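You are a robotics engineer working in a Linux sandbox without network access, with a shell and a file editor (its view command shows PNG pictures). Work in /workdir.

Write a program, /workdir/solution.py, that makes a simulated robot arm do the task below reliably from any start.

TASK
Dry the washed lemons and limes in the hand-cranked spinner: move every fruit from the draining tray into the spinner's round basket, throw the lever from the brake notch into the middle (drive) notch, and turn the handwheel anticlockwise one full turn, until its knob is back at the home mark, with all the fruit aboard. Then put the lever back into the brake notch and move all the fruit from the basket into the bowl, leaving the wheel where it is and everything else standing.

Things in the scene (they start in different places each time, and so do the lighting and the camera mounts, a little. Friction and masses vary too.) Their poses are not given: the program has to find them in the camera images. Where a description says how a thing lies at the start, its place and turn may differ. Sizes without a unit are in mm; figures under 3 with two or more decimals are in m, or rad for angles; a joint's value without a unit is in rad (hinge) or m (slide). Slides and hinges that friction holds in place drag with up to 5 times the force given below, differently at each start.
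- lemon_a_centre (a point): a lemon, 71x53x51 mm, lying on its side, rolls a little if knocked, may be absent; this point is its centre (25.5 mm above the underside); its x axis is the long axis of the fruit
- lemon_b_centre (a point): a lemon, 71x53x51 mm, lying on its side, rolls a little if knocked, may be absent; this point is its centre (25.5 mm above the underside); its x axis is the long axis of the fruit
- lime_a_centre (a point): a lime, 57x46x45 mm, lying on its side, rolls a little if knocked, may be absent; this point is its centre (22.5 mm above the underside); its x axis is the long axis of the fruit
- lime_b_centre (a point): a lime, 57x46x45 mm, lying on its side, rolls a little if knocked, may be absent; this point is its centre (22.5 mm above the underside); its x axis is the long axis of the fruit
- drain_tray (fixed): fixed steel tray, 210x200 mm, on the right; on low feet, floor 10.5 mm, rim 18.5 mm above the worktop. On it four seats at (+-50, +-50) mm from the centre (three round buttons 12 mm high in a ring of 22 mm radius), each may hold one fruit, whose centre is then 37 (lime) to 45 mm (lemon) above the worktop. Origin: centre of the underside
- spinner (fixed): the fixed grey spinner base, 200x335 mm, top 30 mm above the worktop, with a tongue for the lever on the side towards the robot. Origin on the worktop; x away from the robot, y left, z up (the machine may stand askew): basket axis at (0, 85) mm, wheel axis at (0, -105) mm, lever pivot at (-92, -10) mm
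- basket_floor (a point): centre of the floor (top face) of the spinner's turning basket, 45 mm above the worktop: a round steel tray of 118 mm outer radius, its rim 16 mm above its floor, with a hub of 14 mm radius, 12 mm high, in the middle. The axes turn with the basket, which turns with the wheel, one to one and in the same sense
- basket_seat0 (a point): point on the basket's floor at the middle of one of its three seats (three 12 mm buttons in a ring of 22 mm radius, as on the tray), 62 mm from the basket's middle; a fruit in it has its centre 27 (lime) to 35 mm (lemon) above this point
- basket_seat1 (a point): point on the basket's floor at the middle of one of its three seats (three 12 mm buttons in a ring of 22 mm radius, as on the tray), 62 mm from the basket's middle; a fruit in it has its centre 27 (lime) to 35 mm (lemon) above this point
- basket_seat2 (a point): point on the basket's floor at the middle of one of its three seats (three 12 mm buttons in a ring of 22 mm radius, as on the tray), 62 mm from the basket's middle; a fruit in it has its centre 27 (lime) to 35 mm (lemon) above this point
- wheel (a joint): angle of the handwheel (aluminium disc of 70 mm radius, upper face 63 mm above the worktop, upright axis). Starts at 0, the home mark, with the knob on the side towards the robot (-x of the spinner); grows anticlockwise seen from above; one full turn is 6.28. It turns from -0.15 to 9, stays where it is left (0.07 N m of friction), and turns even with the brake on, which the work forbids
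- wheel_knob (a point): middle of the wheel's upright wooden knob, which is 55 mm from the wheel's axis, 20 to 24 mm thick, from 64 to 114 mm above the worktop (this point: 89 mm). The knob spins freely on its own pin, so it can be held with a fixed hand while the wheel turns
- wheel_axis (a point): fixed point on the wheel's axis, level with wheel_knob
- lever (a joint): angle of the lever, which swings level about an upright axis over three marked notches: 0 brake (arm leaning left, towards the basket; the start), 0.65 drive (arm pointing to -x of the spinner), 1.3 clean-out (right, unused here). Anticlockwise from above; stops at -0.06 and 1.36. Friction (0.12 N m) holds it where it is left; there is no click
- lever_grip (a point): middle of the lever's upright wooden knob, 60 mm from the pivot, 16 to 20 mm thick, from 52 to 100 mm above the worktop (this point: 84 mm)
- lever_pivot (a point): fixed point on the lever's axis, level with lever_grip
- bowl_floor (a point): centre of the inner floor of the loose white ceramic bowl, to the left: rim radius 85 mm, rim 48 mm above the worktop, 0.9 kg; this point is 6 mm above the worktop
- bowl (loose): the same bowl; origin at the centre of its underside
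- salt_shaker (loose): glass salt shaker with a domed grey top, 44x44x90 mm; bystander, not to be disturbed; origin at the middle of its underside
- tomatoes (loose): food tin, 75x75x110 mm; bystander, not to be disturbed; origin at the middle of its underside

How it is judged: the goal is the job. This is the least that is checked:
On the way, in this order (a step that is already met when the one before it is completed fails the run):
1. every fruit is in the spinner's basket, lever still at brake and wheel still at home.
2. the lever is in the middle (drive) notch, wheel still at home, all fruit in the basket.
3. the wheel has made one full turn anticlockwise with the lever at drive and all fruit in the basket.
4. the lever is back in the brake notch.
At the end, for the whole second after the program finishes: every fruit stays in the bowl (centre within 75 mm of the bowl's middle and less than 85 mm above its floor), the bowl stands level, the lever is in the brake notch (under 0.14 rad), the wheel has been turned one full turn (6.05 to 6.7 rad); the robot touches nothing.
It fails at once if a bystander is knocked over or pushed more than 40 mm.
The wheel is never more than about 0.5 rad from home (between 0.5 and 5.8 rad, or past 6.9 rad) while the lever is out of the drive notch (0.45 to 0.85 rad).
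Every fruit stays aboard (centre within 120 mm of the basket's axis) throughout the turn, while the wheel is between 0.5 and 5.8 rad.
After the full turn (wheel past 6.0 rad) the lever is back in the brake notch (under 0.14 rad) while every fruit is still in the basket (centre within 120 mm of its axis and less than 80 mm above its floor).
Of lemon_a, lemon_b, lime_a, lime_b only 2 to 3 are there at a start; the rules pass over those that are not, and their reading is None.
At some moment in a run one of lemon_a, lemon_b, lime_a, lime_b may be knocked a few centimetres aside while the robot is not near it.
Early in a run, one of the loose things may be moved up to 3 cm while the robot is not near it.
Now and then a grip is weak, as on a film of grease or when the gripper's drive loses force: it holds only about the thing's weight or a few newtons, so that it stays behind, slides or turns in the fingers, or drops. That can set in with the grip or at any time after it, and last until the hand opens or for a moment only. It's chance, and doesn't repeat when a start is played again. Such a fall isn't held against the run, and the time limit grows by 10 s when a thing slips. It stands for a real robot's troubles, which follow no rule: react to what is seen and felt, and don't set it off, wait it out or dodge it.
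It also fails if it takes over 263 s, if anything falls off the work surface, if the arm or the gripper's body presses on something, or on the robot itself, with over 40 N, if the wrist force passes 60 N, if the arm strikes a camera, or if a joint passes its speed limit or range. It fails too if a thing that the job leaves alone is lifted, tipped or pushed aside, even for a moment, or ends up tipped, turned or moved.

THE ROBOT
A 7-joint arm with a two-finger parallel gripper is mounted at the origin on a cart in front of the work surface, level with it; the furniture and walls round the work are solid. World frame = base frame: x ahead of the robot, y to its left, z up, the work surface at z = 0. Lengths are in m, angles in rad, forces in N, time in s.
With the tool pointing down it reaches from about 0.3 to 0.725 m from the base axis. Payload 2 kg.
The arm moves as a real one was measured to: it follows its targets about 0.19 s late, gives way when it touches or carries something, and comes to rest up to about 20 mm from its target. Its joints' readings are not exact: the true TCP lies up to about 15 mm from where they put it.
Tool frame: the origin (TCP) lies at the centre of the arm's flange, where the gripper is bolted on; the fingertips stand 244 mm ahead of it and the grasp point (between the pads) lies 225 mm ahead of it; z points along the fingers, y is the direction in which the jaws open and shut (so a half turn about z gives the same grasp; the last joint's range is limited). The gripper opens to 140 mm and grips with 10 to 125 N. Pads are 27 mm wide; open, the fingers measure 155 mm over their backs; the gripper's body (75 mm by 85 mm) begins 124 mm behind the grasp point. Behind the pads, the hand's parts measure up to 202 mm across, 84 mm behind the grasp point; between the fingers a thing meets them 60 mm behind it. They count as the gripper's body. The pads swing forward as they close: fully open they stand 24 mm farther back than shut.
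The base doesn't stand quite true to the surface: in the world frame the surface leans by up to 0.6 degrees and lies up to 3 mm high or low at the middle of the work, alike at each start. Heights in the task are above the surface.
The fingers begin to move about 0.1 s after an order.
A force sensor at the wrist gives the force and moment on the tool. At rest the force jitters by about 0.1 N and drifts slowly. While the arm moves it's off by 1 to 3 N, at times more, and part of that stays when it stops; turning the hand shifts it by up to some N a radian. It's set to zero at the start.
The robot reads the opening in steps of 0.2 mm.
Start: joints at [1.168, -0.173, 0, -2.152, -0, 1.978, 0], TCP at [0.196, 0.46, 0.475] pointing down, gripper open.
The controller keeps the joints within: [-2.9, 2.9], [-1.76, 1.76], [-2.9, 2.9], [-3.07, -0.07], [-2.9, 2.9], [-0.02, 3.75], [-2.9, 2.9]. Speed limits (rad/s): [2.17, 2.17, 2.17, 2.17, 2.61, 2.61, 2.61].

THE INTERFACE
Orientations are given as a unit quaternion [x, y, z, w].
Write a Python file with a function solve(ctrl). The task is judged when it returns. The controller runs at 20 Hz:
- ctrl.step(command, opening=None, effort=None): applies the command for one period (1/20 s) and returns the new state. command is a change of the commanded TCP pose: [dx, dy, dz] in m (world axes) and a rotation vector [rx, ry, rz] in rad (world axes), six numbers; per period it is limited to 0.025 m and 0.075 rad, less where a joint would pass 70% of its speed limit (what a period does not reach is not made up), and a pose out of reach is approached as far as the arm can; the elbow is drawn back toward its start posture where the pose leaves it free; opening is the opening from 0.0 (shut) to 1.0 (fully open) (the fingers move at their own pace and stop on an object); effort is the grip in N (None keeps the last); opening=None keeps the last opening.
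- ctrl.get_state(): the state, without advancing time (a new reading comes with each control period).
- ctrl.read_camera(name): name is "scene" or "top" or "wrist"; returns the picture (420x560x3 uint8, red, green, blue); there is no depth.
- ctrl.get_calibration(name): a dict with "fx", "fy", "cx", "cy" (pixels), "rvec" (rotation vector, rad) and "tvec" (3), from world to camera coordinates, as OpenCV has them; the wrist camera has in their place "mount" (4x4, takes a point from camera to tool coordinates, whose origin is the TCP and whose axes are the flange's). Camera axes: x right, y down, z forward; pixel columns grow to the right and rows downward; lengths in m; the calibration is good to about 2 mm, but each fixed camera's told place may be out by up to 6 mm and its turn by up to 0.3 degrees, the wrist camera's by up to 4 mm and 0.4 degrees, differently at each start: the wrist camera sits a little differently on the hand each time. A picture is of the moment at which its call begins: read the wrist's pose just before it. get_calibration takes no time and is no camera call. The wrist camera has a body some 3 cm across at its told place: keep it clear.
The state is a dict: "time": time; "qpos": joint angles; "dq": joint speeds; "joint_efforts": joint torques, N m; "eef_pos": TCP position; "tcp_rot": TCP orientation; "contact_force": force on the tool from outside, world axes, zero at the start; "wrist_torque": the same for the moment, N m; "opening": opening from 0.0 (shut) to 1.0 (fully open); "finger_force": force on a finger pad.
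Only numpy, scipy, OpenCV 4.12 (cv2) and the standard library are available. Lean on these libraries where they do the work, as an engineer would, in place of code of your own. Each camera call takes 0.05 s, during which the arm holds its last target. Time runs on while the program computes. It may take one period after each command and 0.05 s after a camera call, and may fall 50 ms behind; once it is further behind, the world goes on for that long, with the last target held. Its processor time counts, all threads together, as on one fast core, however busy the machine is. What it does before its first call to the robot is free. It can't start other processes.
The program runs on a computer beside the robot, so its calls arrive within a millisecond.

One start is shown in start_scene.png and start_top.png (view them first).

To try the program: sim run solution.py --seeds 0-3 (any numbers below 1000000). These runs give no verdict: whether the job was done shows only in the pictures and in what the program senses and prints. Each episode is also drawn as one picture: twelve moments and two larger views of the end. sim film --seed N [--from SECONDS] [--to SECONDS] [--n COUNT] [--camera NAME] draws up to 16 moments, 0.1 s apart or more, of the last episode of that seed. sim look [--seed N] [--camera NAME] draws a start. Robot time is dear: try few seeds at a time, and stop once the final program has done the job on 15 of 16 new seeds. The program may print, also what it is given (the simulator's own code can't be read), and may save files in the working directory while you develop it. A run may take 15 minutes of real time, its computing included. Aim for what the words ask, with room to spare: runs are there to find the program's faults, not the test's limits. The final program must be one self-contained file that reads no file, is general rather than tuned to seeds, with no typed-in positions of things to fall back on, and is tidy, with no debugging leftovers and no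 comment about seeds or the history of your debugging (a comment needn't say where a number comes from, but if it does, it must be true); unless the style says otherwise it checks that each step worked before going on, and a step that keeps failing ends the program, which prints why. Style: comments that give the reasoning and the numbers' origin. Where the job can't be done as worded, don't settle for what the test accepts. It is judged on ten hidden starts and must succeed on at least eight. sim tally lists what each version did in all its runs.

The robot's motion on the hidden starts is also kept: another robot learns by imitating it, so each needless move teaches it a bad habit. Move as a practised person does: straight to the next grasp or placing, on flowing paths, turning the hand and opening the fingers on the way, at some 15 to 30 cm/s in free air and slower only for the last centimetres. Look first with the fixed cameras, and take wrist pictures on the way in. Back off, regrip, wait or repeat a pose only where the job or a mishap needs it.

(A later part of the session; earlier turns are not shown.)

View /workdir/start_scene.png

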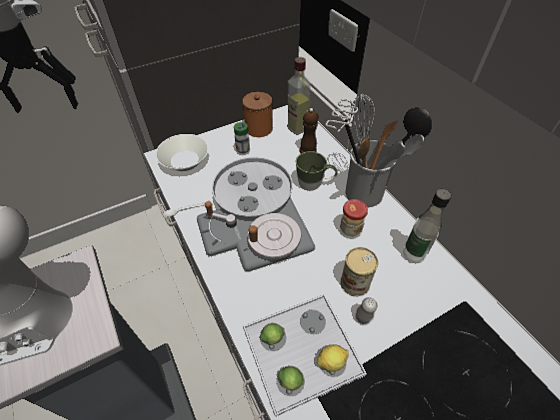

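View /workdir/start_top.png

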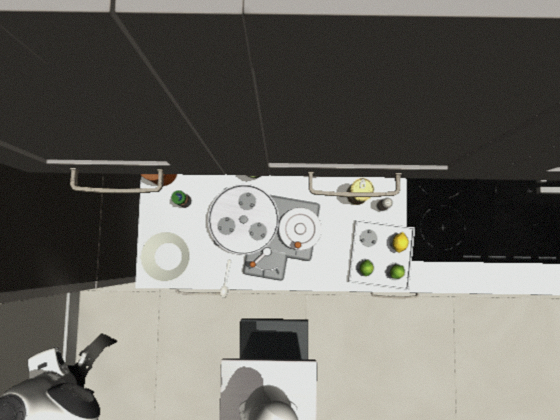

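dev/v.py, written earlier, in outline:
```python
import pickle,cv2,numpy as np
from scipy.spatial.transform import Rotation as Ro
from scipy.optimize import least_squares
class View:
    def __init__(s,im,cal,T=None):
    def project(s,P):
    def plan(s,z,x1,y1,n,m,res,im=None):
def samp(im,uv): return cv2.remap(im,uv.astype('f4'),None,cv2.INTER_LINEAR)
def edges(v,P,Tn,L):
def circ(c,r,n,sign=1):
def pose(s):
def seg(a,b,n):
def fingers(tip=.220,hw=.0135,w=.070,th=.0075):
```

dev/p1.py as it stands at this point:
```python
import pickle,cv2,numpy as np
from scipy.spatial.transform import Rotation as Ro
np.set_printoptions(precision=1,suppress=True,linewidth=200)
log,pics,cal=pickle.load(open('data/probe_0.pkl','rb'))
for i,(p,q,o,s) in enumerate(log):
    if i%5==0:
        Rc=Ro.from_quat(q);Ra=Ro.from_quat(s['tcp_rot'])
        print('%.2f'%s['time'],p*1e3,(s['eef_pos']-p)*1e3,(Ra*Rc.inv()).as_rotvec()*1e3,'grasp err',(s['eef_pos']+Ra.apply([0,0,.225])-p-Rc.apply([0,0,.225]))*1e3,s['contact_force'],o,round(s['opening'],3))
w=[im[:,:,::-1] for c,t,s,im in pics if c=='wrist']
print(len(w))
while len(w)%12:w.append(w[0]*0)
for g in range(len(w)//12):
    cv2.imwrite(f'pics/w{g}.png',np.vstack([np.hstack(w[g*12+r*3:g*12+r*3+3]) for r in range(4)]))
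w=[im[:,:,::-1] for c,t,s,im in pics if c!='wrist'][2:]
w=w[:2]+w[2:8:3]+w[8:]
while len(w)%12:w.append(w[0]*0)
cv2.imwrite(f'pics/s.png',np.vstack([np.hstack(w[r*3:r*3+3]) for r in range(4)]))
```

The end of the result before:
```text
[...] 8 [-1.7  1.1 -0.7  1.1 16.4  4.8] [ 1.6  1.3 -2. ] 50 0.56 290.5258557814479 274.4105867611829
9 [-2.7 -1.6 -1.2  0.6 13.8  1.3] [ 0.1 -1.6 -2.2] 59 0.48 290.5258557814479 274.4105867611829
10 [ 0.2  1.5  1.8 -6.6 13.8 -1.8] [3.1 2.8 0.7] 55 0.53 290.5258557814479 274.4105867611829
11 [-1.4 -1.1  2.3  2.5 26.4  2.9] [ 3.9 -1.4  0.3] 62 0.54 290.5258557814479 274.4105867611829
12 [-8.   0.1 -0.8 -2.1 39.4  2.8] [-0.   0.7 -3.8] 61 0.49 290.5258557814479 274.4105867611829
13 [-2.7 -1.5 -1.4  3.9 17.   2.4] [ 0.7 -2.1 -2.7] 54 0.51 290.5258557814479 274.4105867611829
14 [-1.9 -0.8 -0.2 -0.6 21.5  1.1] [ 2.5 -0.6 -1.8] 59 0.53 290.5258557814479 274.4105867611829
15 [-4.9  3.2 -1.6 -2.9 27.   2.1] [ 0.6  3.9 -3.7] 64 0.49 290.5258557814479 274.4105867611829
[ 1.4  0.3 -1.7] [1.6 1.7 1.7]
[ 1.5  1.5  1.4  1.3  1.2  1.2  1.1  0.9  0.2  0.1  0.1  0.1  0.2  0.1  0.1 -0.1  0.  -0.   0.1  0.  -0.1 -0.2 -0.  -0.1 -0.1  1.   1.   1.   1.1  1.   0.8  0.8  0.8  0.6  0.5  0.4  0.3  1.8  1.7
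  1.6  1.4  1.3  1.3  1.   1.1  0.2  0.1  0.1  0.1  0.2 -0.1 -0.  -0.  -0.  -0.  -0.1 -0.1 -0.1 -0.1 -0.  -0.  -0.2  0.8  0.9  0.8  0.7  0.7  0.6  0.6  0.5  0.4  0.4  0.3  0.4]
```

```bash
cd /workdir; cat > dev/v2.py <<'E'
from v import *
out=[]
for k in (1,4):
    d=pickle.load(open(f'data/start_{k}.pkl','rb'))
    M,x,g,res,ok=calib(d['wrist'],d['cal_wrist'])
    v=View(d['wrist'],d['cal_wrist'],M);P,T=fingers()
    S=8;im=cv2.resize(((d['wrist'][:,:,::-1]/255.)**.5*255).astype('u1'),None,fx=S,fy=S,interpolation=cv2.INTER_NEAREST)
    for p in v.project(P): cv2.circle(im,tuple(((p+.5)*S).astype(int).tolist()),2,(0,0,255),-1)
    out.append(np.hstack([im[220*S:320*S,80*S:175*S],im[220*S:320*S,340*S:435*S]]))
cv2.imwrite('pics/z.png',np.vstack(out))
E
python3 dev/v2.py
```

View /workdir/pics/z.png

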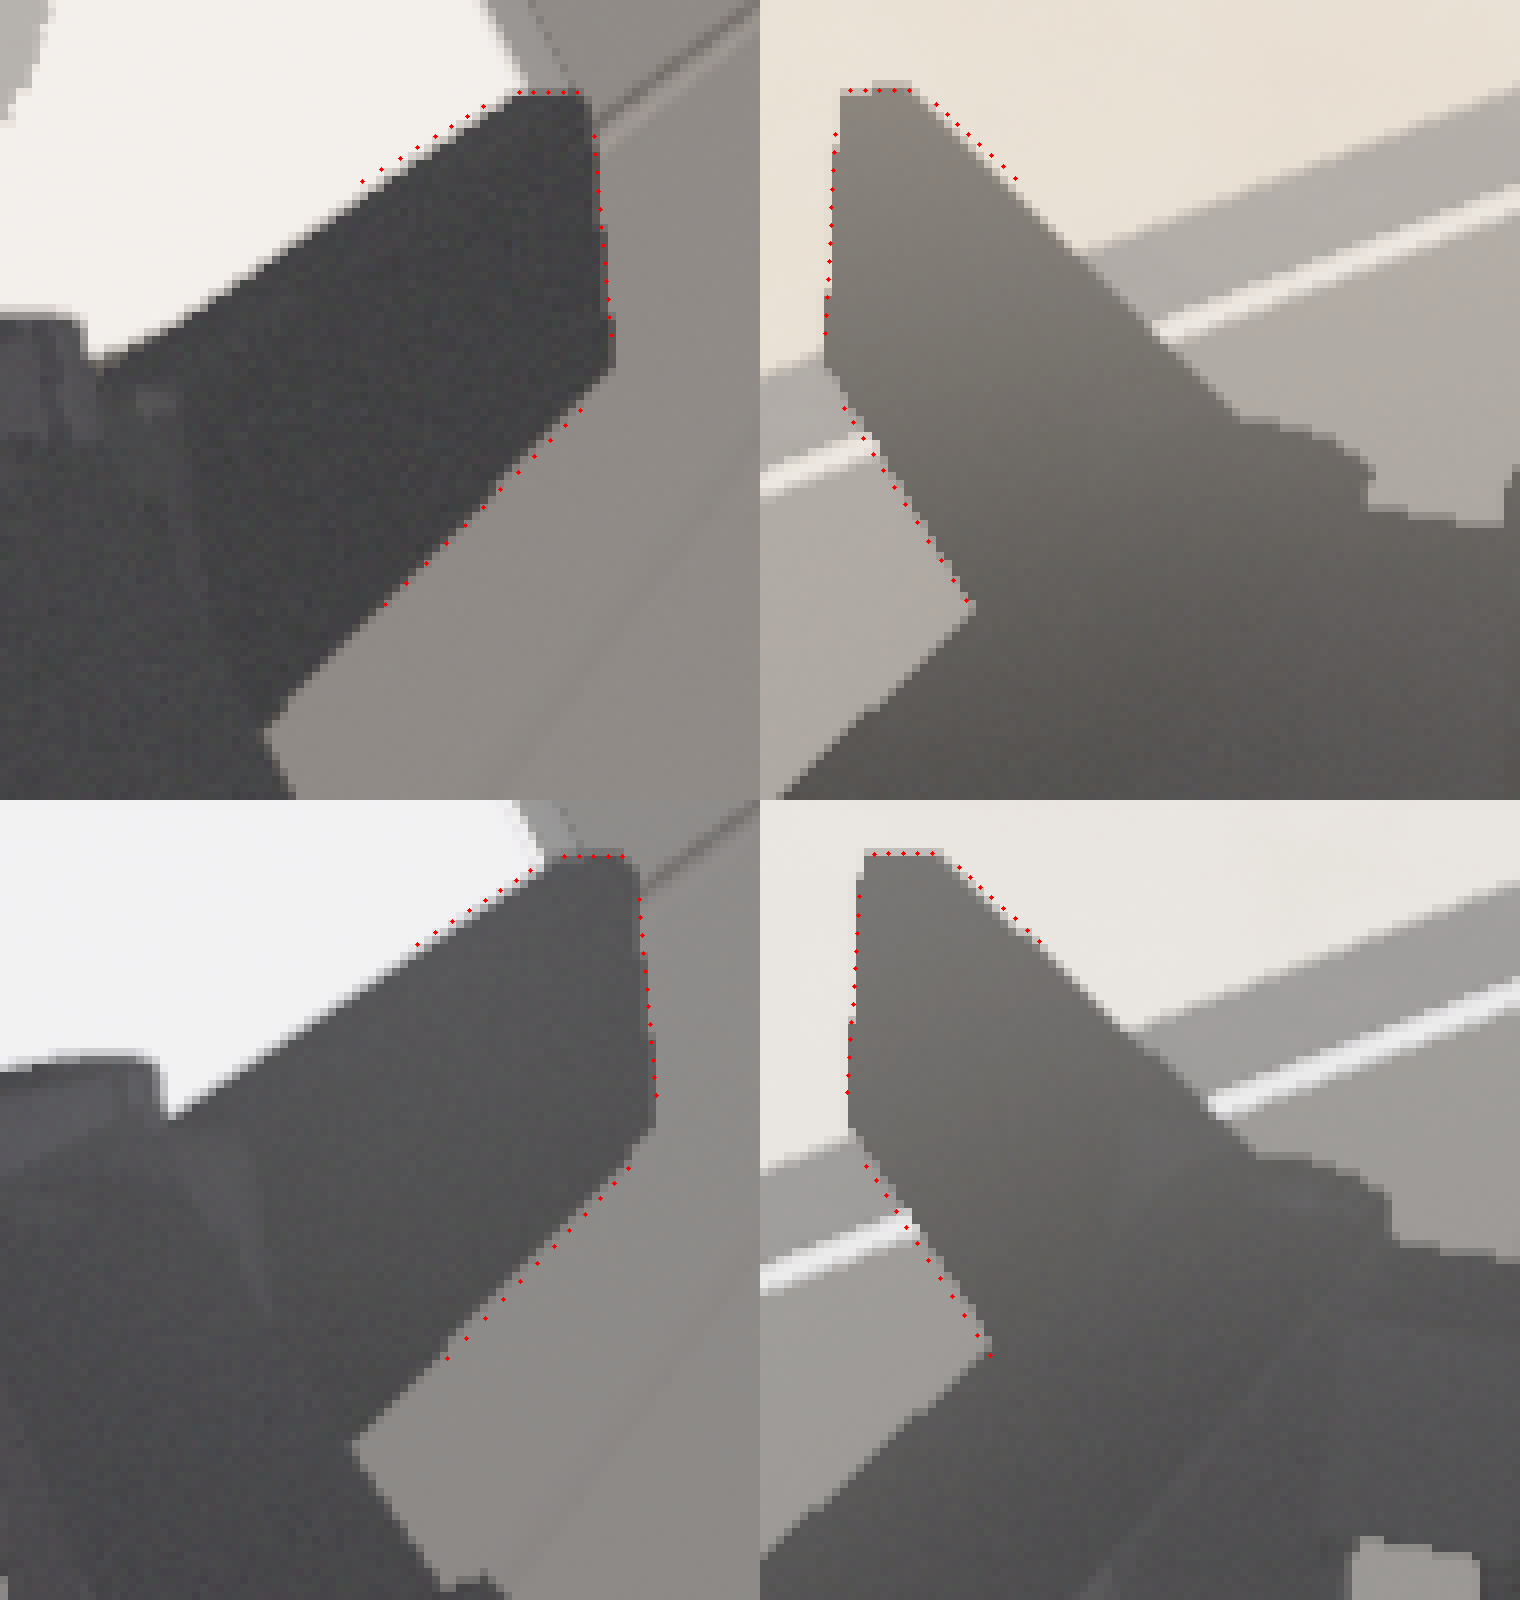

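```bash
cd /workdir; cat > dev/v3.py <<'E'
from v import *
import v as V
def edges(v,P,Tn,L):
    uv=v.project(P);t=v.project(P+1e-3*Tn)-uv;t/=np.linalg.norm(t,axis=1,keepdims=True)
    n=np.c_[-t[:,1],t[:,0]]
    k=np.arange(-L-1,L+1.01,.5)
    g0=np.exp(v.g)
    pr=samp(g0,uv[:,None]+k[None,:,None]*n[:,None]); g=pr[:,2:]-pr[:,:-2];k=k[1:-1]
    rel=g/pr[:,1:-1]
    pk=(g[:,1:-1]>=g[:,:-2])&(g[:,1:-1]>=g[:,2:])
    i=(pk*np.minimum(rel[:,1:-1],.15)*np.exp(-.5*(k[1:-1]/L*1.5)**2)).argmax(1)+1;r=np.arange(len(P))
    a,b,c=g[r,i-1],g[r,i],g[r,i+1]
    ok=(rel[r,i]>.03)&(b>=a)&(b>=c)&(uv>3).all(1)&(uv<[556,416]).all(1)
    d=k[i]+.25*(a-c)/np.minimum(a-2*b+c,-1e-6)
    return uv+d[:,None]*n,n,ok
V.edges=edges
def spin(x,rs=.03):
    parts=[circ([.062*np.cos(a),.085+.062*np.sin(a),.045],rs,24) for a in np.arange(3)*2.0944]+[circ([0,-.105,.063],.07,40,-1)]
    P=np.vstack([p for p,t in parts]);T=np.vstack([t for p,t in parts]);R=Ro.from_rotvec([x[4],x[5],0])*Ro.from_rotvec([0,0,x[3]])
    return R.apply(P)+x[:3],R.apply(T)
def find(v):
    res=.003;pl=v.plan(.045,.85,.55,190,370,res,np.exp(v.g));best=(-1,)
    for yaw in np.arange(-.5,.51,.07):
        t=np.full((130,130),200,'f4');c,s=np.cos(yaw),np.sin(yaw)
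        px=lambda x,y:(int(round(65-(s*x+c*y)/res)),int(round(65-(c*x-s*y)/res)))
        for b in([(-.1,-.167),(.1,-.167),(.1,.167),(-.1,.167)],[(-.18,-.075),(-.1,-.075),(-.1,.055),(-.18,.055)]):cv2.fillConvexPoly(t,np.array([px(*p) for p in b]),100)
        cv2.circle(t,px(0,.085),39,170,-1);cv2.circle(t,px(0,-.105),23,200,-1)
        for a in np.arange(3)*2.0944:cv2.circle(t,px(.062*np.cos(a),.085+.062*np.sin(a)),10,100,-1)
        _,m,_,l=cv2.minMaxLoc(cv2.matchTemplate(pl,t,cv2.TM_CCOEFF_NORMED))
        best=max(best,(m,.85-(l[1]+65)*res,.55-(l[0]+65)*res,yaw))
    return best
def fit(v,x0,sig,Ls=(6,3,2),free=None,rs=.03):
    x=x0.copy()
    for L in Ls:
        P,T=spin(x,rs);e,n,ok=edges(v,P,T,L)
        if free is not None: ok&=free(e)
        f=lambda x:np.r_[((v.project(spin(x,rs)[0])-e)*n).sum(1)[ok]/.7,(x-x0)/sig]
        r=least_squares(f,x,loss='cauchy',x_scale=sig);x=r.x
    res=((v.project(spin(x,rs)[0])-e)*n).sum(1)
    return x,res,ok
if __name__=='__main__':
  A=[]
  for k in range(16):
    d=pickle.load(open(f'data/start_{k}.pkl','rb'));A.append(calib(d['wrist'],d['cal_wrist'])[2])
    vt=View(d['top'],d['cal_top']);vs=View(d['scene'],d['cal_scene']);b=find(vt);x0=np.array([b[1],b[2],0,b[3],0,0])
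    sg=np.array([.02,.02,1e-4,.1,1e-4,1e-4]);xt,r,ok=fit(vt,x0,sg);xs,r2,ok2=fit(vs,xt,sg)
    print(k,round(b[0],2),x0[:4]*1e3,xt[:4]*1e3,(xs-xt)[:4]*1e3,ok.sum(),ok2.sum(),np.median(r[:72]).round(2),np.median(r2[:72]).round(2),np.median(r2[72:]).round(2))
  print(np.mean(A,0)*1e3)
  log,pics,cal=pickle.load(open('data/probe_0.pkl','rb'))
  M=calib(pics[2][3],cal['wrist'])[0];b=find(View(pics[0][3],cal['top']));x=np.array([b[1],b[2],0,b[3],0,0])
  w=[(s,im) for c,t,s,im in pics if c=='wrist']
  for i in (9,10,11,24,25,26,27,28):
    s,im=w[i];v=View(im,cal['wrist'],pose(s)@M);dark=cv2.dilate((im.max(2)<30).astype('f4'),np.ones((7,7)))
    x,r,ok=fit(v,x,np.array([.02,.02,.02,.05,.02,.02]),(12,8,4,2),lambda e:samp(dark,e[None])[0]<.1)
    print(i,s['eef_pos']*1e3,x*1e3,ok.sum(),r[ok].std().round(2),np.median(r[:72][ok[:72]]).round(2))
    if i in(11,27):
        R=Ro.from_rotvec([x[4],x[5],0])*Ro.from_rotvec([0,0,x[3]]);o=[]
        for z in(.030,.061):
            X,Y=np.meshgrid(.15-.0005*np.arange(700),.22-.0005*np.arange(840),indexing='ij')
            p=samp(im,v.project(np.stack([X,Y,X*0+z],-1)@R.as_matrix().T+x[:3]))[:,:,::-1].copy()
            px=lambda x,y:(int((.22-y)/.0005),int((.15-x)/.0005))
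            cv2.circle(p,px(0,.085),236,(0,0,255));cv2.circle(p,px(-.092,-.01),120,(0,0,255));cv2.circle(p,px(-.092,-.01),24,(0,0,255));cv2.rectangle(p,px(.1,.1675),px(-.1,-.1675),(0,255,0));o.append(p)
        cv2.imwrite(f'pics/z{i}.png',np.hstack(o))
  cv2.imwrite('pics/z.png',np.vstack([cv2.imread('pics/z11.png'),cv2.imread('pics/z27.png')]))
E
python3 dev/v3.py
```

View /workdir/pics/z.png

```text
0 0.37 [ 634.  -65.    0. -150.] [ 637.3  -67.2   -0.  -197.3] [-3.7  3.5  0.  -0.1] 111 111 -0.0 -0.21 -0.01
1 0.42 [592.  10.   0. 200.] [596.4   5.7  -0.  180.2] [ 6.6 -6.8  0.  -0.9] 103 112 -0.04 -0.17 -0.2
2 0.35 [ 613.    4.    0. -150.] [ 616.1    2.4   -0.  -164.8] [-7.8  4.2 -0.  -0.2] 111 111 0.12 -0.06 -0.33
3 0.45 [568. -26.   0. 130.] [567.7 -39.4  -0.  228.1] [-1.1  6.6 -0.   9.5] 57 66 0.45 0.32 -0.3
4 0.21 [556.  49.   0. 270.] [555.8  51.7   0.  184.9] [ 4.6  0.1 -0.  43.8] 49 42 0.29 0.09 0.52
5 0.28 [ 484. -101.    0. -290.] [ 486.8  -97.5   -0.  -322.5] [ -2.5   7.7  -0.  -34.3] 48 53 0.41 0.71 0.38
6 0.61 [574. -20.   0. -10.] [577.3 -22.   -0.  -47.1] [ 2.1  7.3  0.  -1.1] 106 112 0.04 -0.14 -0.16
7 0.43 [583. -20.   0. -80.] [ 590.1  -24.1    0.  -106.5] [-4.6  1.4 -0.  -5.6] 103 111 -0.08 -0.18 -0.36
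8 0.41 [583. -20.   0. 200.] [590.6 -23.8  -0.  180.1] [ 6.4  1.3 -0.  -0.2] 103 112 0.01 -0.24 -0.3
9 0.26 [592.  40.   0. 480.] [591.6  20.5  -0.  569.7] [-7.7  5.8  0.  20.1] 52 48 0.2 0.03 0.69
10 0.3 [ 631.  -53.    0. -150.] [ 632.5  -55.6   -0.  -143.9] [4.1 4.  0.  0. ] 112 112 -0.04 -0.27 -0.02
11 0.41 [ 610.  -62.    0. -150.] [ 613.8  -62.7   -0.  -187.9] [ 1.8 -0.6 -0.   1. ] 112 111 0.14 -0.02 -0.5
12 0.28 [574. -17.   0. 340.] [574.3 -19.1   0.  315.2] [ 0.1 -6.9  0.  -0.9] 37 43 0.1 -0.03 0.45
13 0.44 [592.  -5.   0. -80.] [596.4  -8.2  -0.  -99.5] [-5.2 -0.  -0.   3.3] 112 112 -0.06 -0.15 -0.24
14 0.43 [622. -29.   0. 130.] [623.7 -30.1  -0.  144.1] [1.2 1.  0.  1.8] 103 112 -0.04 -0.19 -0.15
15 0.2 [ 583.  -62.    0. -150.] [ 577.9  -67.4   -0.  -182.4] [-3.8  0.7  0.  36.1] 42 48 0.34 0.54 0.36
[ 1.2  0.3 -1.2]
9 [484.6  -2.2 444.9] [ 636.6  -80.7   11.  -214.9  -16.3    2.9] 70 0.44 -0.29
10 [ 481.4 -165.   432.1] [ 640.1  -81.8    3.9 -204.6   -9.5   -4.9] 55 0.42 -0.04
11 [ 488.1 -302.9  422.6] [ 640.5  -81.5    0.8 -211.   -17.    -0.5] 76 0.44 -0.4
24 [ 566.9 -122.2  386. ] [ 639.1  -82.     7.9 -215.3  -22.9   -4.6] 44 0.43 -0.05
25 [583.7   5.1 394.1] [ 642.6  -80.3    5.3 -217.9  -40.1  -52.6] 76 0.56 -0.15
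26 [595.3  48.1 396.2] [ 638.   -78.2   12.2 -211.5  -11.9   -4.2] 86 0.34 -0.12
27 [676.   48.6 386. ] [ 637.8  -77.2   12.9 -215.4  -15.7   -2.5] 84 0.45 0.02
28 [ 565.9 -100.8  385.6] [ 638.7  -80.8    9.5 -215.7  -23.3  -12.4] 60 0.64 -0.07
/workdir/dev/v3.py:9: RuntimeWarning: divide by zero encountered in divide
  rel=g/pr[:,1:-1]
/workdir/dev/v3.py:9: RuntimeWarning: invalid value encountered in divide
  rel=g/pr[:,1:-1]
```

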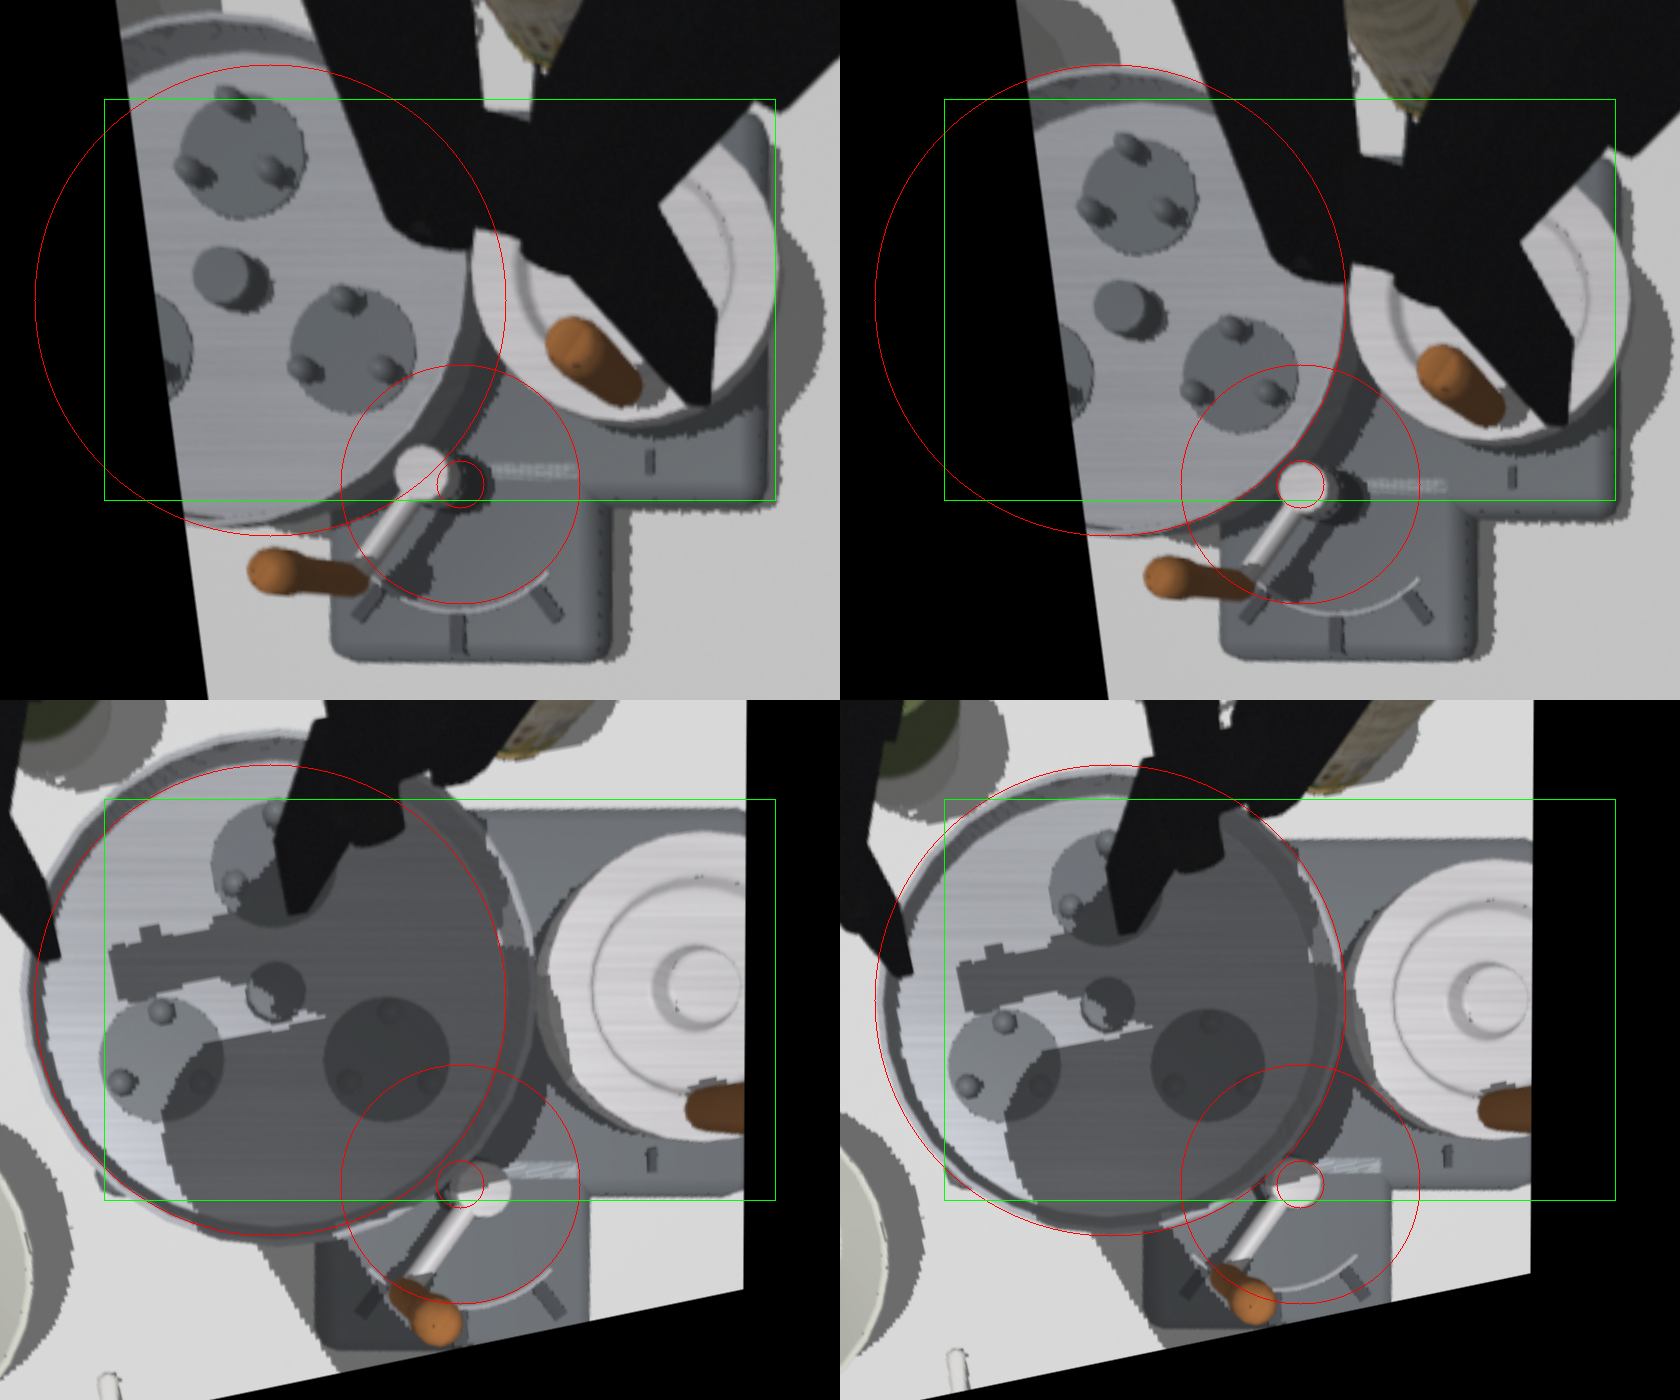

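```bash
cd /workdir; cat > dev/c.py <<'E'
from v import *
rows=[]
for k in range(16):
    d=pickle.load(open(f'data/start_{k}.pkl','rb'))
    for c in('top','scene'):
        v=View(d[c],d['cal_'+c]);h=cv2.cvtColor(d[c].astype('f4'),cv2.COLOR_RGB2HSV)
        m=(h[...,1]>.33)&(h[...,1]*h[...,2]>15)&(h[...,0]>15)&(h[...,0]<115)
        m=cv2.morphologyEx(m.astype('u1'),cv2.MORPH_OPEN,np.ones((3,3)))
        n,lab,st,ce=cv2.connectedComponentsWithStats(m)
        for i in range(1,n):
            r=v.R@np.r_[(ce[i]-v.c)/v.f,1];s=(.04-v.o[2])/r[2];p=v.o+s*r
            if st[i,4]>12 and .3<p[0]<.85 and abs(p[1])<.55 and k in(0,2,5,6,8,10,12,15):
                q=h[lab==i];print(k,c,p[:2]*1e3,'dia %.0f'%(2e3*np.sqrt(st[i,4]/np.pi/np.linalg.norm(r))*s/v.f[0]),'hue',np.percentile(q[:,0],[5,50,95]),'sat',np.percentile(q[:,1]*100,[10,50,90]),'V',np.median(q[:,2]))
E
python3 dev/c.py
```

```text
0 top [759.  404.5] dia 43 hue [19.6 23.  26.7] sat [47.8 57.1 72.7] V 107.0
0 top [755.7 345. ] dia 38 hue [18.3 22.5 27. ] sat [47.4 78.3 87.7] V 63.0
0 top [715.3 329. ] dia 16 hue [104.9 108.2 112.2] sat [50.  54.4 58.4] V 90.0
0 top [ 563.2 -317.1] dia 57 hue [46.6 49.1 51.9] sat [60.  72.4 75.8] V 161.5
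0 top [ 565.4 -166.7] dia 23 hue [22.  24.2 25.8] sat [45.1 64.4 68.7] V 128.0
0 top [ 558.7 -417.1] dia 46 hue [76.4 85.2 91. ] sat [49.3 62.6 66.3] V 100.0
0 top [503.6 -15.3] dia 18 hue [21.7 24.  25.7] sat [54.2 64.7 67.3] V 137.0
0 top [ 459.  -414.7] dia 57 hue [46.4 49.5 53.7] sat [58.5 71.2 76.4] V 161.0
0 scene [805.1 424.4] dia 124 hue [20.  22.1 24.5] sat [38.6 43.2 47.7] V 89.0
0 scene [511.7  35.7] dia 14 hue [22.8 23.8 24.6] sat [38.3 41.9 48.2] V 140.5
0 scene [ 580.7 -109.9] dia 19 hue [21.8 22.9 24. ] sat [36.1 42.1 45.5] V 136.0
0 scene [ 561.2 -311.8] dia 54 hue [46.1 48.5 51.1] sat [41.1 48.1 51.1] V 160.0
0 scene [ 555.9 -413.5] dia 40 hue [75.7 84.9 92.2] sat [34.5 37.  39.4] V 120.0
0 scene [ 455.4 -410.1] dia 55 hue [45.9 48.7 54. ] sat [40.9 48.  50.9] V 158.0
2 top [ 757.2 -247.6] dia 61 hue [40.3 42.5 44.8] sat [39.2 41.  42.9] V 196.0
2 top [773.   96.1] dia 18 hue [52.8 60.  79.8] sat [37.9 41.8 48. ] V 77.0
2 top [ 766.9 -110.7] dia 21 hue [16.4 22.7 25.8] sat [46.8 62.9 65.8] V 205.0
2 top [758.7 351.3] dia 46 hue [17.1 22.6 28.1] sat [49.9 77.8 91.5] V 49.0
2 top [765.2 416.9] dia 43 hue [20.  23.3 25.4] sat [53.8 58.2 61.6] V 131.0
2 top [718.6 302.9] dia 28 hue [104.6 109.4 114.1] sat [52.7 54.7 58. ] V 101.0
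2 top [ 549.5 -429.7] dia 58 hue [46.  49.3 53. ] sat [58.  71.6 76.1] V 183.0
2 top [ 553.3 -330.2] dia 47 hue [78.2 84.2 89.3] sat [56.4 63.1 66.2] V 112.0
2 top [547.2 -94.8] dia 22 hue [23.2 26.1 27.7] sat [43.  65.7 68.6] V 144.0
2 top [482.6  54.5] dia 18 hue [23.5 25.7 27.3] sat [52.5 64.1 68.5] V 135.0
2 top [ 450.3 -423.5] dia 47 hue [76.6 84.  89.6] sat [50.9 63.1 66.7] V 115.5
2 scene [799.5 427.7] dia 128 hue [21.7 23.5 25.4] sat [43.1 59.  64.5] V 84.0
2 scene [735.2 369.9] dia 17 hue [105.3 107.6 111.6] sat [39.6 40.9 43.4] V 97.0
2 scene [481.3  88.7] dia 25 hue [24.8 26.9 28.8] sat [47.9 53.2 63.1] V 58.5
2 scene [ 755.3 -109.4] dia 33 hue [28.3 35.3 37.1] sat [36.6 39.5 42.4] V 92.0
2 scene [550.7 -51.5] dia 31 hue [24.7 26.5 28.1] sat [46.7 51.7 63.6] V 61.0
2 scene [ 741.3 -136.3] dia 20 hue [30.8 33.8 36.4] sat [38.4 50.  58.3] V 76.0
2 scene [ 702.2 -272.4] dia 14 hue [40.  41.4 43.5] sat [34.1 36.5 40.2] V 74.0
2 scene [ 545.9 -325.9] dia 46 hue [73.6 82.9 90. ] sat [43.2 46.7 50.5] V 105.0
2 scene [ 543.7 -421.3] dia 58 hue [46.2 48.9 53.3] sat [47.8 55.8 59.9] V 151.5
2 scene [ 444.  -418.9] dia 46 hue [72.9 82.6 90. ] sat [43.6 46.6 50.5] V 102.0
5 top [ 764.1 -249.1] dia 14 hue [41.4 50.6 56.2] sat [34.5 38.5 42.9] V 137.5
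5 top [761.4 408. ] dia 51 hue [20.4 23.  25.2] sat [54.7 59.2 63.8] V 153.0
5 top [755.8 345.5] dia 44 hue [17.3 21.7 26.2] sat [56.6 79.5 90. ] V 61.0
5 top [756.5 265.5] dia 22 hue [104.6 108.2 112.1] sat [50.7 56.2 58.5] V 118.0
5 top [ 743.7 -264.6] dia 23 hue [44.7 52.2 56.8] sat [33.7 37.3 42.3] V 205.5
5 top [ 582.3 -111.8] dia 21 hue [22.2 25.5 27.5] sat [51.8 66.3 69.3] V 177.5
5 top [ 521.9 -428.3] dia 56 hue [45.  49.4 61.4] sat [56.7 71.3 76.3] V 201.0
5 top [493.   22.7] dia 18 hue [23.7 25.1 27. ] sat [51.1 66.3 69. ] V 158.0
5 top [ 418.7 -328.3] dia 46 hue [73.9 82.8 88.1] sat [52.7 63.3 67.7] V 129.5
5 scene [792.6 415.5] dia 132 hue [21.6 23.1 25.2] sat [45.7 61.7 65.9] V 88.0
5 scene [ 847.4 -108.5] dia 16 hue [20.8 30.3 36.9] sat [44.8 48.7 51. ] V 195.0
5 scene [500.8  51.8] dia 26 hue [23.8 25.5 27.6] sat [49.1 54.7 66. ] V 64.0
5 scene [ 804.2 -142.1] dia 35 hue [27.8 34.9 36.9] sat [34.7 39.8 45.2] V 94.5
5 scene [596.4 -75.7] dia 32 hue [23.7 25.7 27.6] sat [48.4 53.7 67.3] V 62.0
5 scene [ 831.4 -238.7] dia 13 hue [39.1 40.5 45. ] sat [33.5 35.8 42.1] V 157.0
5 scene [ 771.8 -218.8] dia 14 hue [38.5 40.3 43.2] sat [33.7 36.9 42.2] V 179.0
5 scene [ 752.9 -258.3] dia 11 hue [38.5 40.  43.2] sat [34.6 37.6 39.4] V 69.0
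5 scene [ 422.2 -330.8] dia 47 hue [70.8 80.  88.2] sat [45.5 48.  51.6] V 130.0
5 scene [ 527.6 -427.4] dia 58 hue [44.7 49.6 61.2] sat [50.5 56.1 61.2] V 189.0
6 top [759.1 418.5] dia 36 hue [19.2 22.1 24.2] sat [49.2 54.5 57.5] V 123.5
6 top [757.7 371.3] dia 22 hue [17.7 21.8 25.2] sat [45.7 51.1 56.8] V 87.0
6 top [763.2 344.8] dia 15 hue [15.9 17.4 23.8] sat [38.4 51.9 56.2] V 51.0
6 top [739.7 354.6] dia 18 hue [17.8 20.  23.6] sat [49.1 53.4 62. ] V 54.0
6 top [738.6 296.8] dia 21 hue [106.6 111.2 114.7] sat [38.9 46.8 50.4] V 101.0
6 top [ 551.5 -318.9] dia 55 hue [44.4 51.  58.9] sat [48.9 58.  64.4] V 170.0
6 top [ 550.2 -417.9] dia 44 hue [78.8 86.8 92.4] sat [39.4 50.4 54.6] V 115.0
6 top [ 519.1 -127.9] dia 20 hue [23.5 25.1 26.8] sat [45.8 53.  55.8] V 155.0
6 top [435.3  11.6] dia 18 hue [22.2 24.5 26.7] sat [42.6 52.3 57.4] V 141.0
6 scene [803.8 428.9] dia 126 hue [19.1 21.3 24. ] sat [40.9 46.  53.8] V 95.0
6 scene [728.6 266.1] dia 14 hue [16.2 17.6 19.3] sat [34.3 35.5 37.1] V 106.0
6 scene [442.4  47. ] dia 25 hue [23.1 25.  26.4] sat [35.5 43.1 53.5] V 75.0
6 scene [ 849.  -161.2] dia 13 hue [22.3 29.3 33.8] sat [40.6 43.9 45.2] V 192.0
6 scene [ 821.8 -188.9] dia 20 hue [22.7 33.3 35.1] sat [34.2 35.8 36.9] V 125.0
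6 scene [533.8 -74.3] dia 21 hue [22.3 24.8 25.8] sat [38.8 45.1 49. ] V 150.0
6 scene [ 555.1 -310.3] dia 56 hue [45.4 50.7 58. ] sat [42.1 47.6 53. ] V 176.0
6 scene [ 551.9 -411.2] dia 45 hue [75.  85.  91.4] sat [36.9 41.1 43.2] V 125.0
8 top [ 755.6 -303.3] dia 35 hue [42.6 55.3 62.2] sat [33.6 36.2 42.6] V 210.0
8 top [773.5 108.3] dia 30 hue [49.5 55.2 73.6] sat [40.7 45.1 49.5] V 96.0
8 top [763.5 408.3] dia 55 hue [20.1 22.9 25. ] sat [56.9 60.8 64.5] V 154.0
8 top [757.8 342.3] dia 44 hue [17.3 21.9 26.1] sat [52.6 79.3 94.4] V 56.0
8 top [ 706.4 -315.7] dia 26 hue [17.8 46.  53.3] sat [36.6 42.9 52.2] V 102.0
8 top [ 558.3 -142. ] dia 21 hue [20.7 24.2 25.9] sat [47.3 66.7 70.2] V 176.5
8 top [ 531.7 -428.2] dia 56 hue [44.6 49.7 62.1] sat [62.1 71.2 76.8] V 206.0
8 top [ 440.9 -315.7] dia 45 hue [74.7 81.9 87.5] sat [52.  64.2 68. ] V 130.0
8 top [ 432.7 -412.4] dia 46 hue [73.3 81.4 87.7] sat [53.6 63.9 67.6] V 127.0
8 top [446.6 -23.4] dia 18 hue [21.8 24.1 25.6] sat [55.3 66.3 69.4] V 162.0
8 scene [797.9 406.6] dia 134 hue [17.9 19.6 22.9] sat [44.  46.6 50.5] V 99.0
8 scene [ 816.2 -152. ] dia 12 hue [21.1 29.6 36.2] sat [42.2 45.6 47.7] V 196.0
8 scene [462.8  19.3] dia 17 hue [21.  22.5 23.6] sat [39.  47.  51.7] V 147.5
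8 scene [582.5 -92. ] dia 21 hue [20.5 22.4 23.8] sat [39.7 47.5 51.4] V 154.0
8 scene [ 761.2 -274.5] dia 41 hue [36.7 38.8 40. ] sat [33.3 34.  35. ] V 196.0
8 scene [ 786.4 -312.7] dia 15 hue [36.3 37.9 39.3] sat [34.1 34.6 36.5] V 191.0
8 scene [ 447.5 -312.4] dia 42 hue [69.2 79.7 89.3] sat [36.  39.2 42. ] V 137.0
8 scene [ 541.5 -423.2] dia 57 hue [42.4 47.6 61.3] sat [44.2 50.  54.3] V 185.0
8 scene [ 440.  -409.9] dia 43 hue [70.  81.3 88.9] sat [36.7 39.9 42.5] V 131.0
10 top [753.3 348.5] dia 39 hue [16.9 19.2 23.8] sat [44.  61.2 65.5] V 84.0
10 top [755.3 410.6] dia 43 hue [17.5 21.6 24.4] sat [44.1 53.2 58.1] V 109.0
10 top [ 673.5 -303.5] dia 63 hue [38.3 41.  43.2] sat [38.2 40.4 42.8] V 195.0
10 top [691.6 317.9] dia 24 hue [103.9 108.9 114.1] sat [37.4 42.  44.4] V 92.0
10 top [ 566.7 -156.1] dia 20 hue [18.2 21.8 24.3] sat [44.1 56.  59.1] V 141.0
10 top [ 523.6 -310.6] dia 56 hue [43.8 47.5 51.6] sat [50.1 64.6 68.1] V 163.0
10 top [498.8  -7.7] dia 18 hue [19.6 21.6 23.5] sat [40.2 53.5 57. ] V 131.5
10 top [ 423.8 -315.9] dia 55 hue [43.  46.9 50. ] sat [50.6 63.7 67. ] V 167.0
10 scene [803.  422.8] dia 134 hue [20.  21.5 24. ] sat [41.2 48.7 53.6] V 108.0
10 scene [513.4  38.5] dia 17 hue [20.9 22.2 23. ] sat [37.7 41.7 44.9] V 130.5
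10 scene [ 849.2 -182.6] dia 17 hue [16.6 22.8 25.9] sat [45.1 48.3 51.2] V 172.5
10 scene [ 588.9 -105.8] dia 23 hue [21.2 22.4 23.6] sat [35.9 42.7 45.3] V 127.0
10 scene [ 527.1 -306.4] dia 57 hue [44.1 47.1 51.6] sat [45.3 50.6 53.8] V 158.0
10 scene [ 427.1 -311.4] dia 58 hue [44.4 46.9 51.1] sat [47.5 53.6 56. ] V 163.0
12 top [760.1 418.1] dia 42 hue [19.8 23.2 26.1] sat [52.3 56.7 62.4] V 133.0
12 top [754.3 354.1] dia 45 hue [18.2 23.3 27.5] sat [52.4 79.5 96.2] V 56.5
12 top [755.1 283.6] dia 19 hue [106.1 109.3 113.9] sat [51.4 55.2 58.3] V 106.0
12 top [ 765.8 -276.5] dia 15 hue [47.7 49.5 53.7] sat [33.8 36.4 38.7] V 201.0
12 top [ 728.8 -293.9] dia 21 hue [44.8 48.2 51. ] sat [33.5 35.1 39.7] V 204.0
12 top [ 729.  -319.3] dia 16 hue [43.7 48.  51.9] sat [33.4 36.  40.3] V 212.0
12 top [ 554.6 -161. ] dia 21 hue [21.7 25.3 26.7] sat [44.4 64.8 67.9] V 153.0
12 top [ 533.3 -405.5] dia 46 hue [80.1 86.1 92. ] sat [51.6 63.1 67.6] V 117.0
12 top [ 523.6 -306.6] dia 46 hue [78.3 85.7 92.2] sat [51.6 62.6 66.7] V 117.5
12 top [485.9 -12.8] dia 18 hue [23.6 25.4 26.1] sat [48.4 64.4 67.8] V 141.0
12 top [ 420.9 -314.1] dia 56 hue [47.1 50.3 56.9] sat [61.3 70.9 76.1] V 186.0
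12 scene [796.  415.2] dia 127 hue [20.  22.9 26.4] sat [41.  46.2 56. ] V 70.0
12 scene [495.1  17.7] dia 18 hue [23.1 24.7 25.7] sat [43.6 48.5 53.6] V 110.0
12 scene [488.   -6.4] dia 17 hue [21.2 25.7 28.6] sat [41.8 47.7 61.9] V 43.0
12 scene [ 828.6 -223.2] dia 12 hue [19.2 26.4 32.1] sat [47.8 49.9 51.7] V 172.0
12 scene [ 565.4 -132.5] dia 30 hue [22.9 25.7 28.7] sat [45.8 51.4 65.9] V 58.5
12 scene [ 524.2 -315.2] dia 46 hue [75.4 84.4 90.7] sat [45.1 47.5 51.1] V 103.0
12 scene [ 422.5 -318.5] dia 57 hue [47.4 51.  56.1] sat [48.2 54.9 60. ] V 145.0
12 scene [ 533.5 -413.7] dia 46 hue [75.3 85.1 92. ] sat [45.9 47.7 50. ] V 102.5
15 top [764.9 430. ] dia 41 hue [20.1 23.1 25.1] sat [48.8 53.2 55.5] V 153.0
15 top [756.6 359.1] dia 54 hue [16.4 20.5 24.3] sat [43.3 48.8 52.9] V 78.0
15 top [715.1 274.3] dia 22 hue [107.1 109.7 114.7] sat [37.9 43.1 45. ] V 130.0
15 top [ 533.6 -171.6] dia 21 hue [20.  24.  25.5] sat [39.9 53.7 56.3] V 180.0
15 top [470.4 -21.8] dia 17 hue [21.6 24.  25.8] sat [43.6 52.8 56.1] V 167.5
15 top [ 422.4 -307. ] dia 55 hue [45.4 50.9 60.5] sat [50.  58.2 62.8] V 208.0
15 top [ 422.  -415.4] dia 45 hue [80.2 84.9 90.1] sat [38.4 50.  53.7] V 145.0
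15 scene [800.  416.8] dia 133 hue [21.6 23.4 29.2] sat [43.7 62.1 66.2] V 91.0
15 scene [479.4   3.7] dia 26 hue [22.8 24.8 26.2] sat [48.3 52.9 63. ] V 63.0
15 scene [ 825.4 -174.7] dia 13 hue [17.5 29.8 35.6] sat [43.7 47.7 50.3] V 176.0
15 scene [ 772.3 -203.9] dia 38 hue [30.1 35.5 37.5] sat [34.7 38.2 43.9] V 91.0
15 scene [ 546.4 -140.1] dia 32 hue [22.8 24.8 26.7] sat [47.7 51.8 64.5] V 66.0
15 scene [ 777.9 -310.6] dia 11 hue [39.3 41.4 42. ] sat [35.6 37.3 39. ] V 78.5
15 scene [ 422.9 -308.6] dia 57 hue [46.2 51.6 60. ] sat [47.  53.2 60.3] V 167.0
15 scene [ 421.6 -418.6] dia 47 hue [74.6 84.  90. ] sat [45.9 47.8 51.1] V 120.0
```

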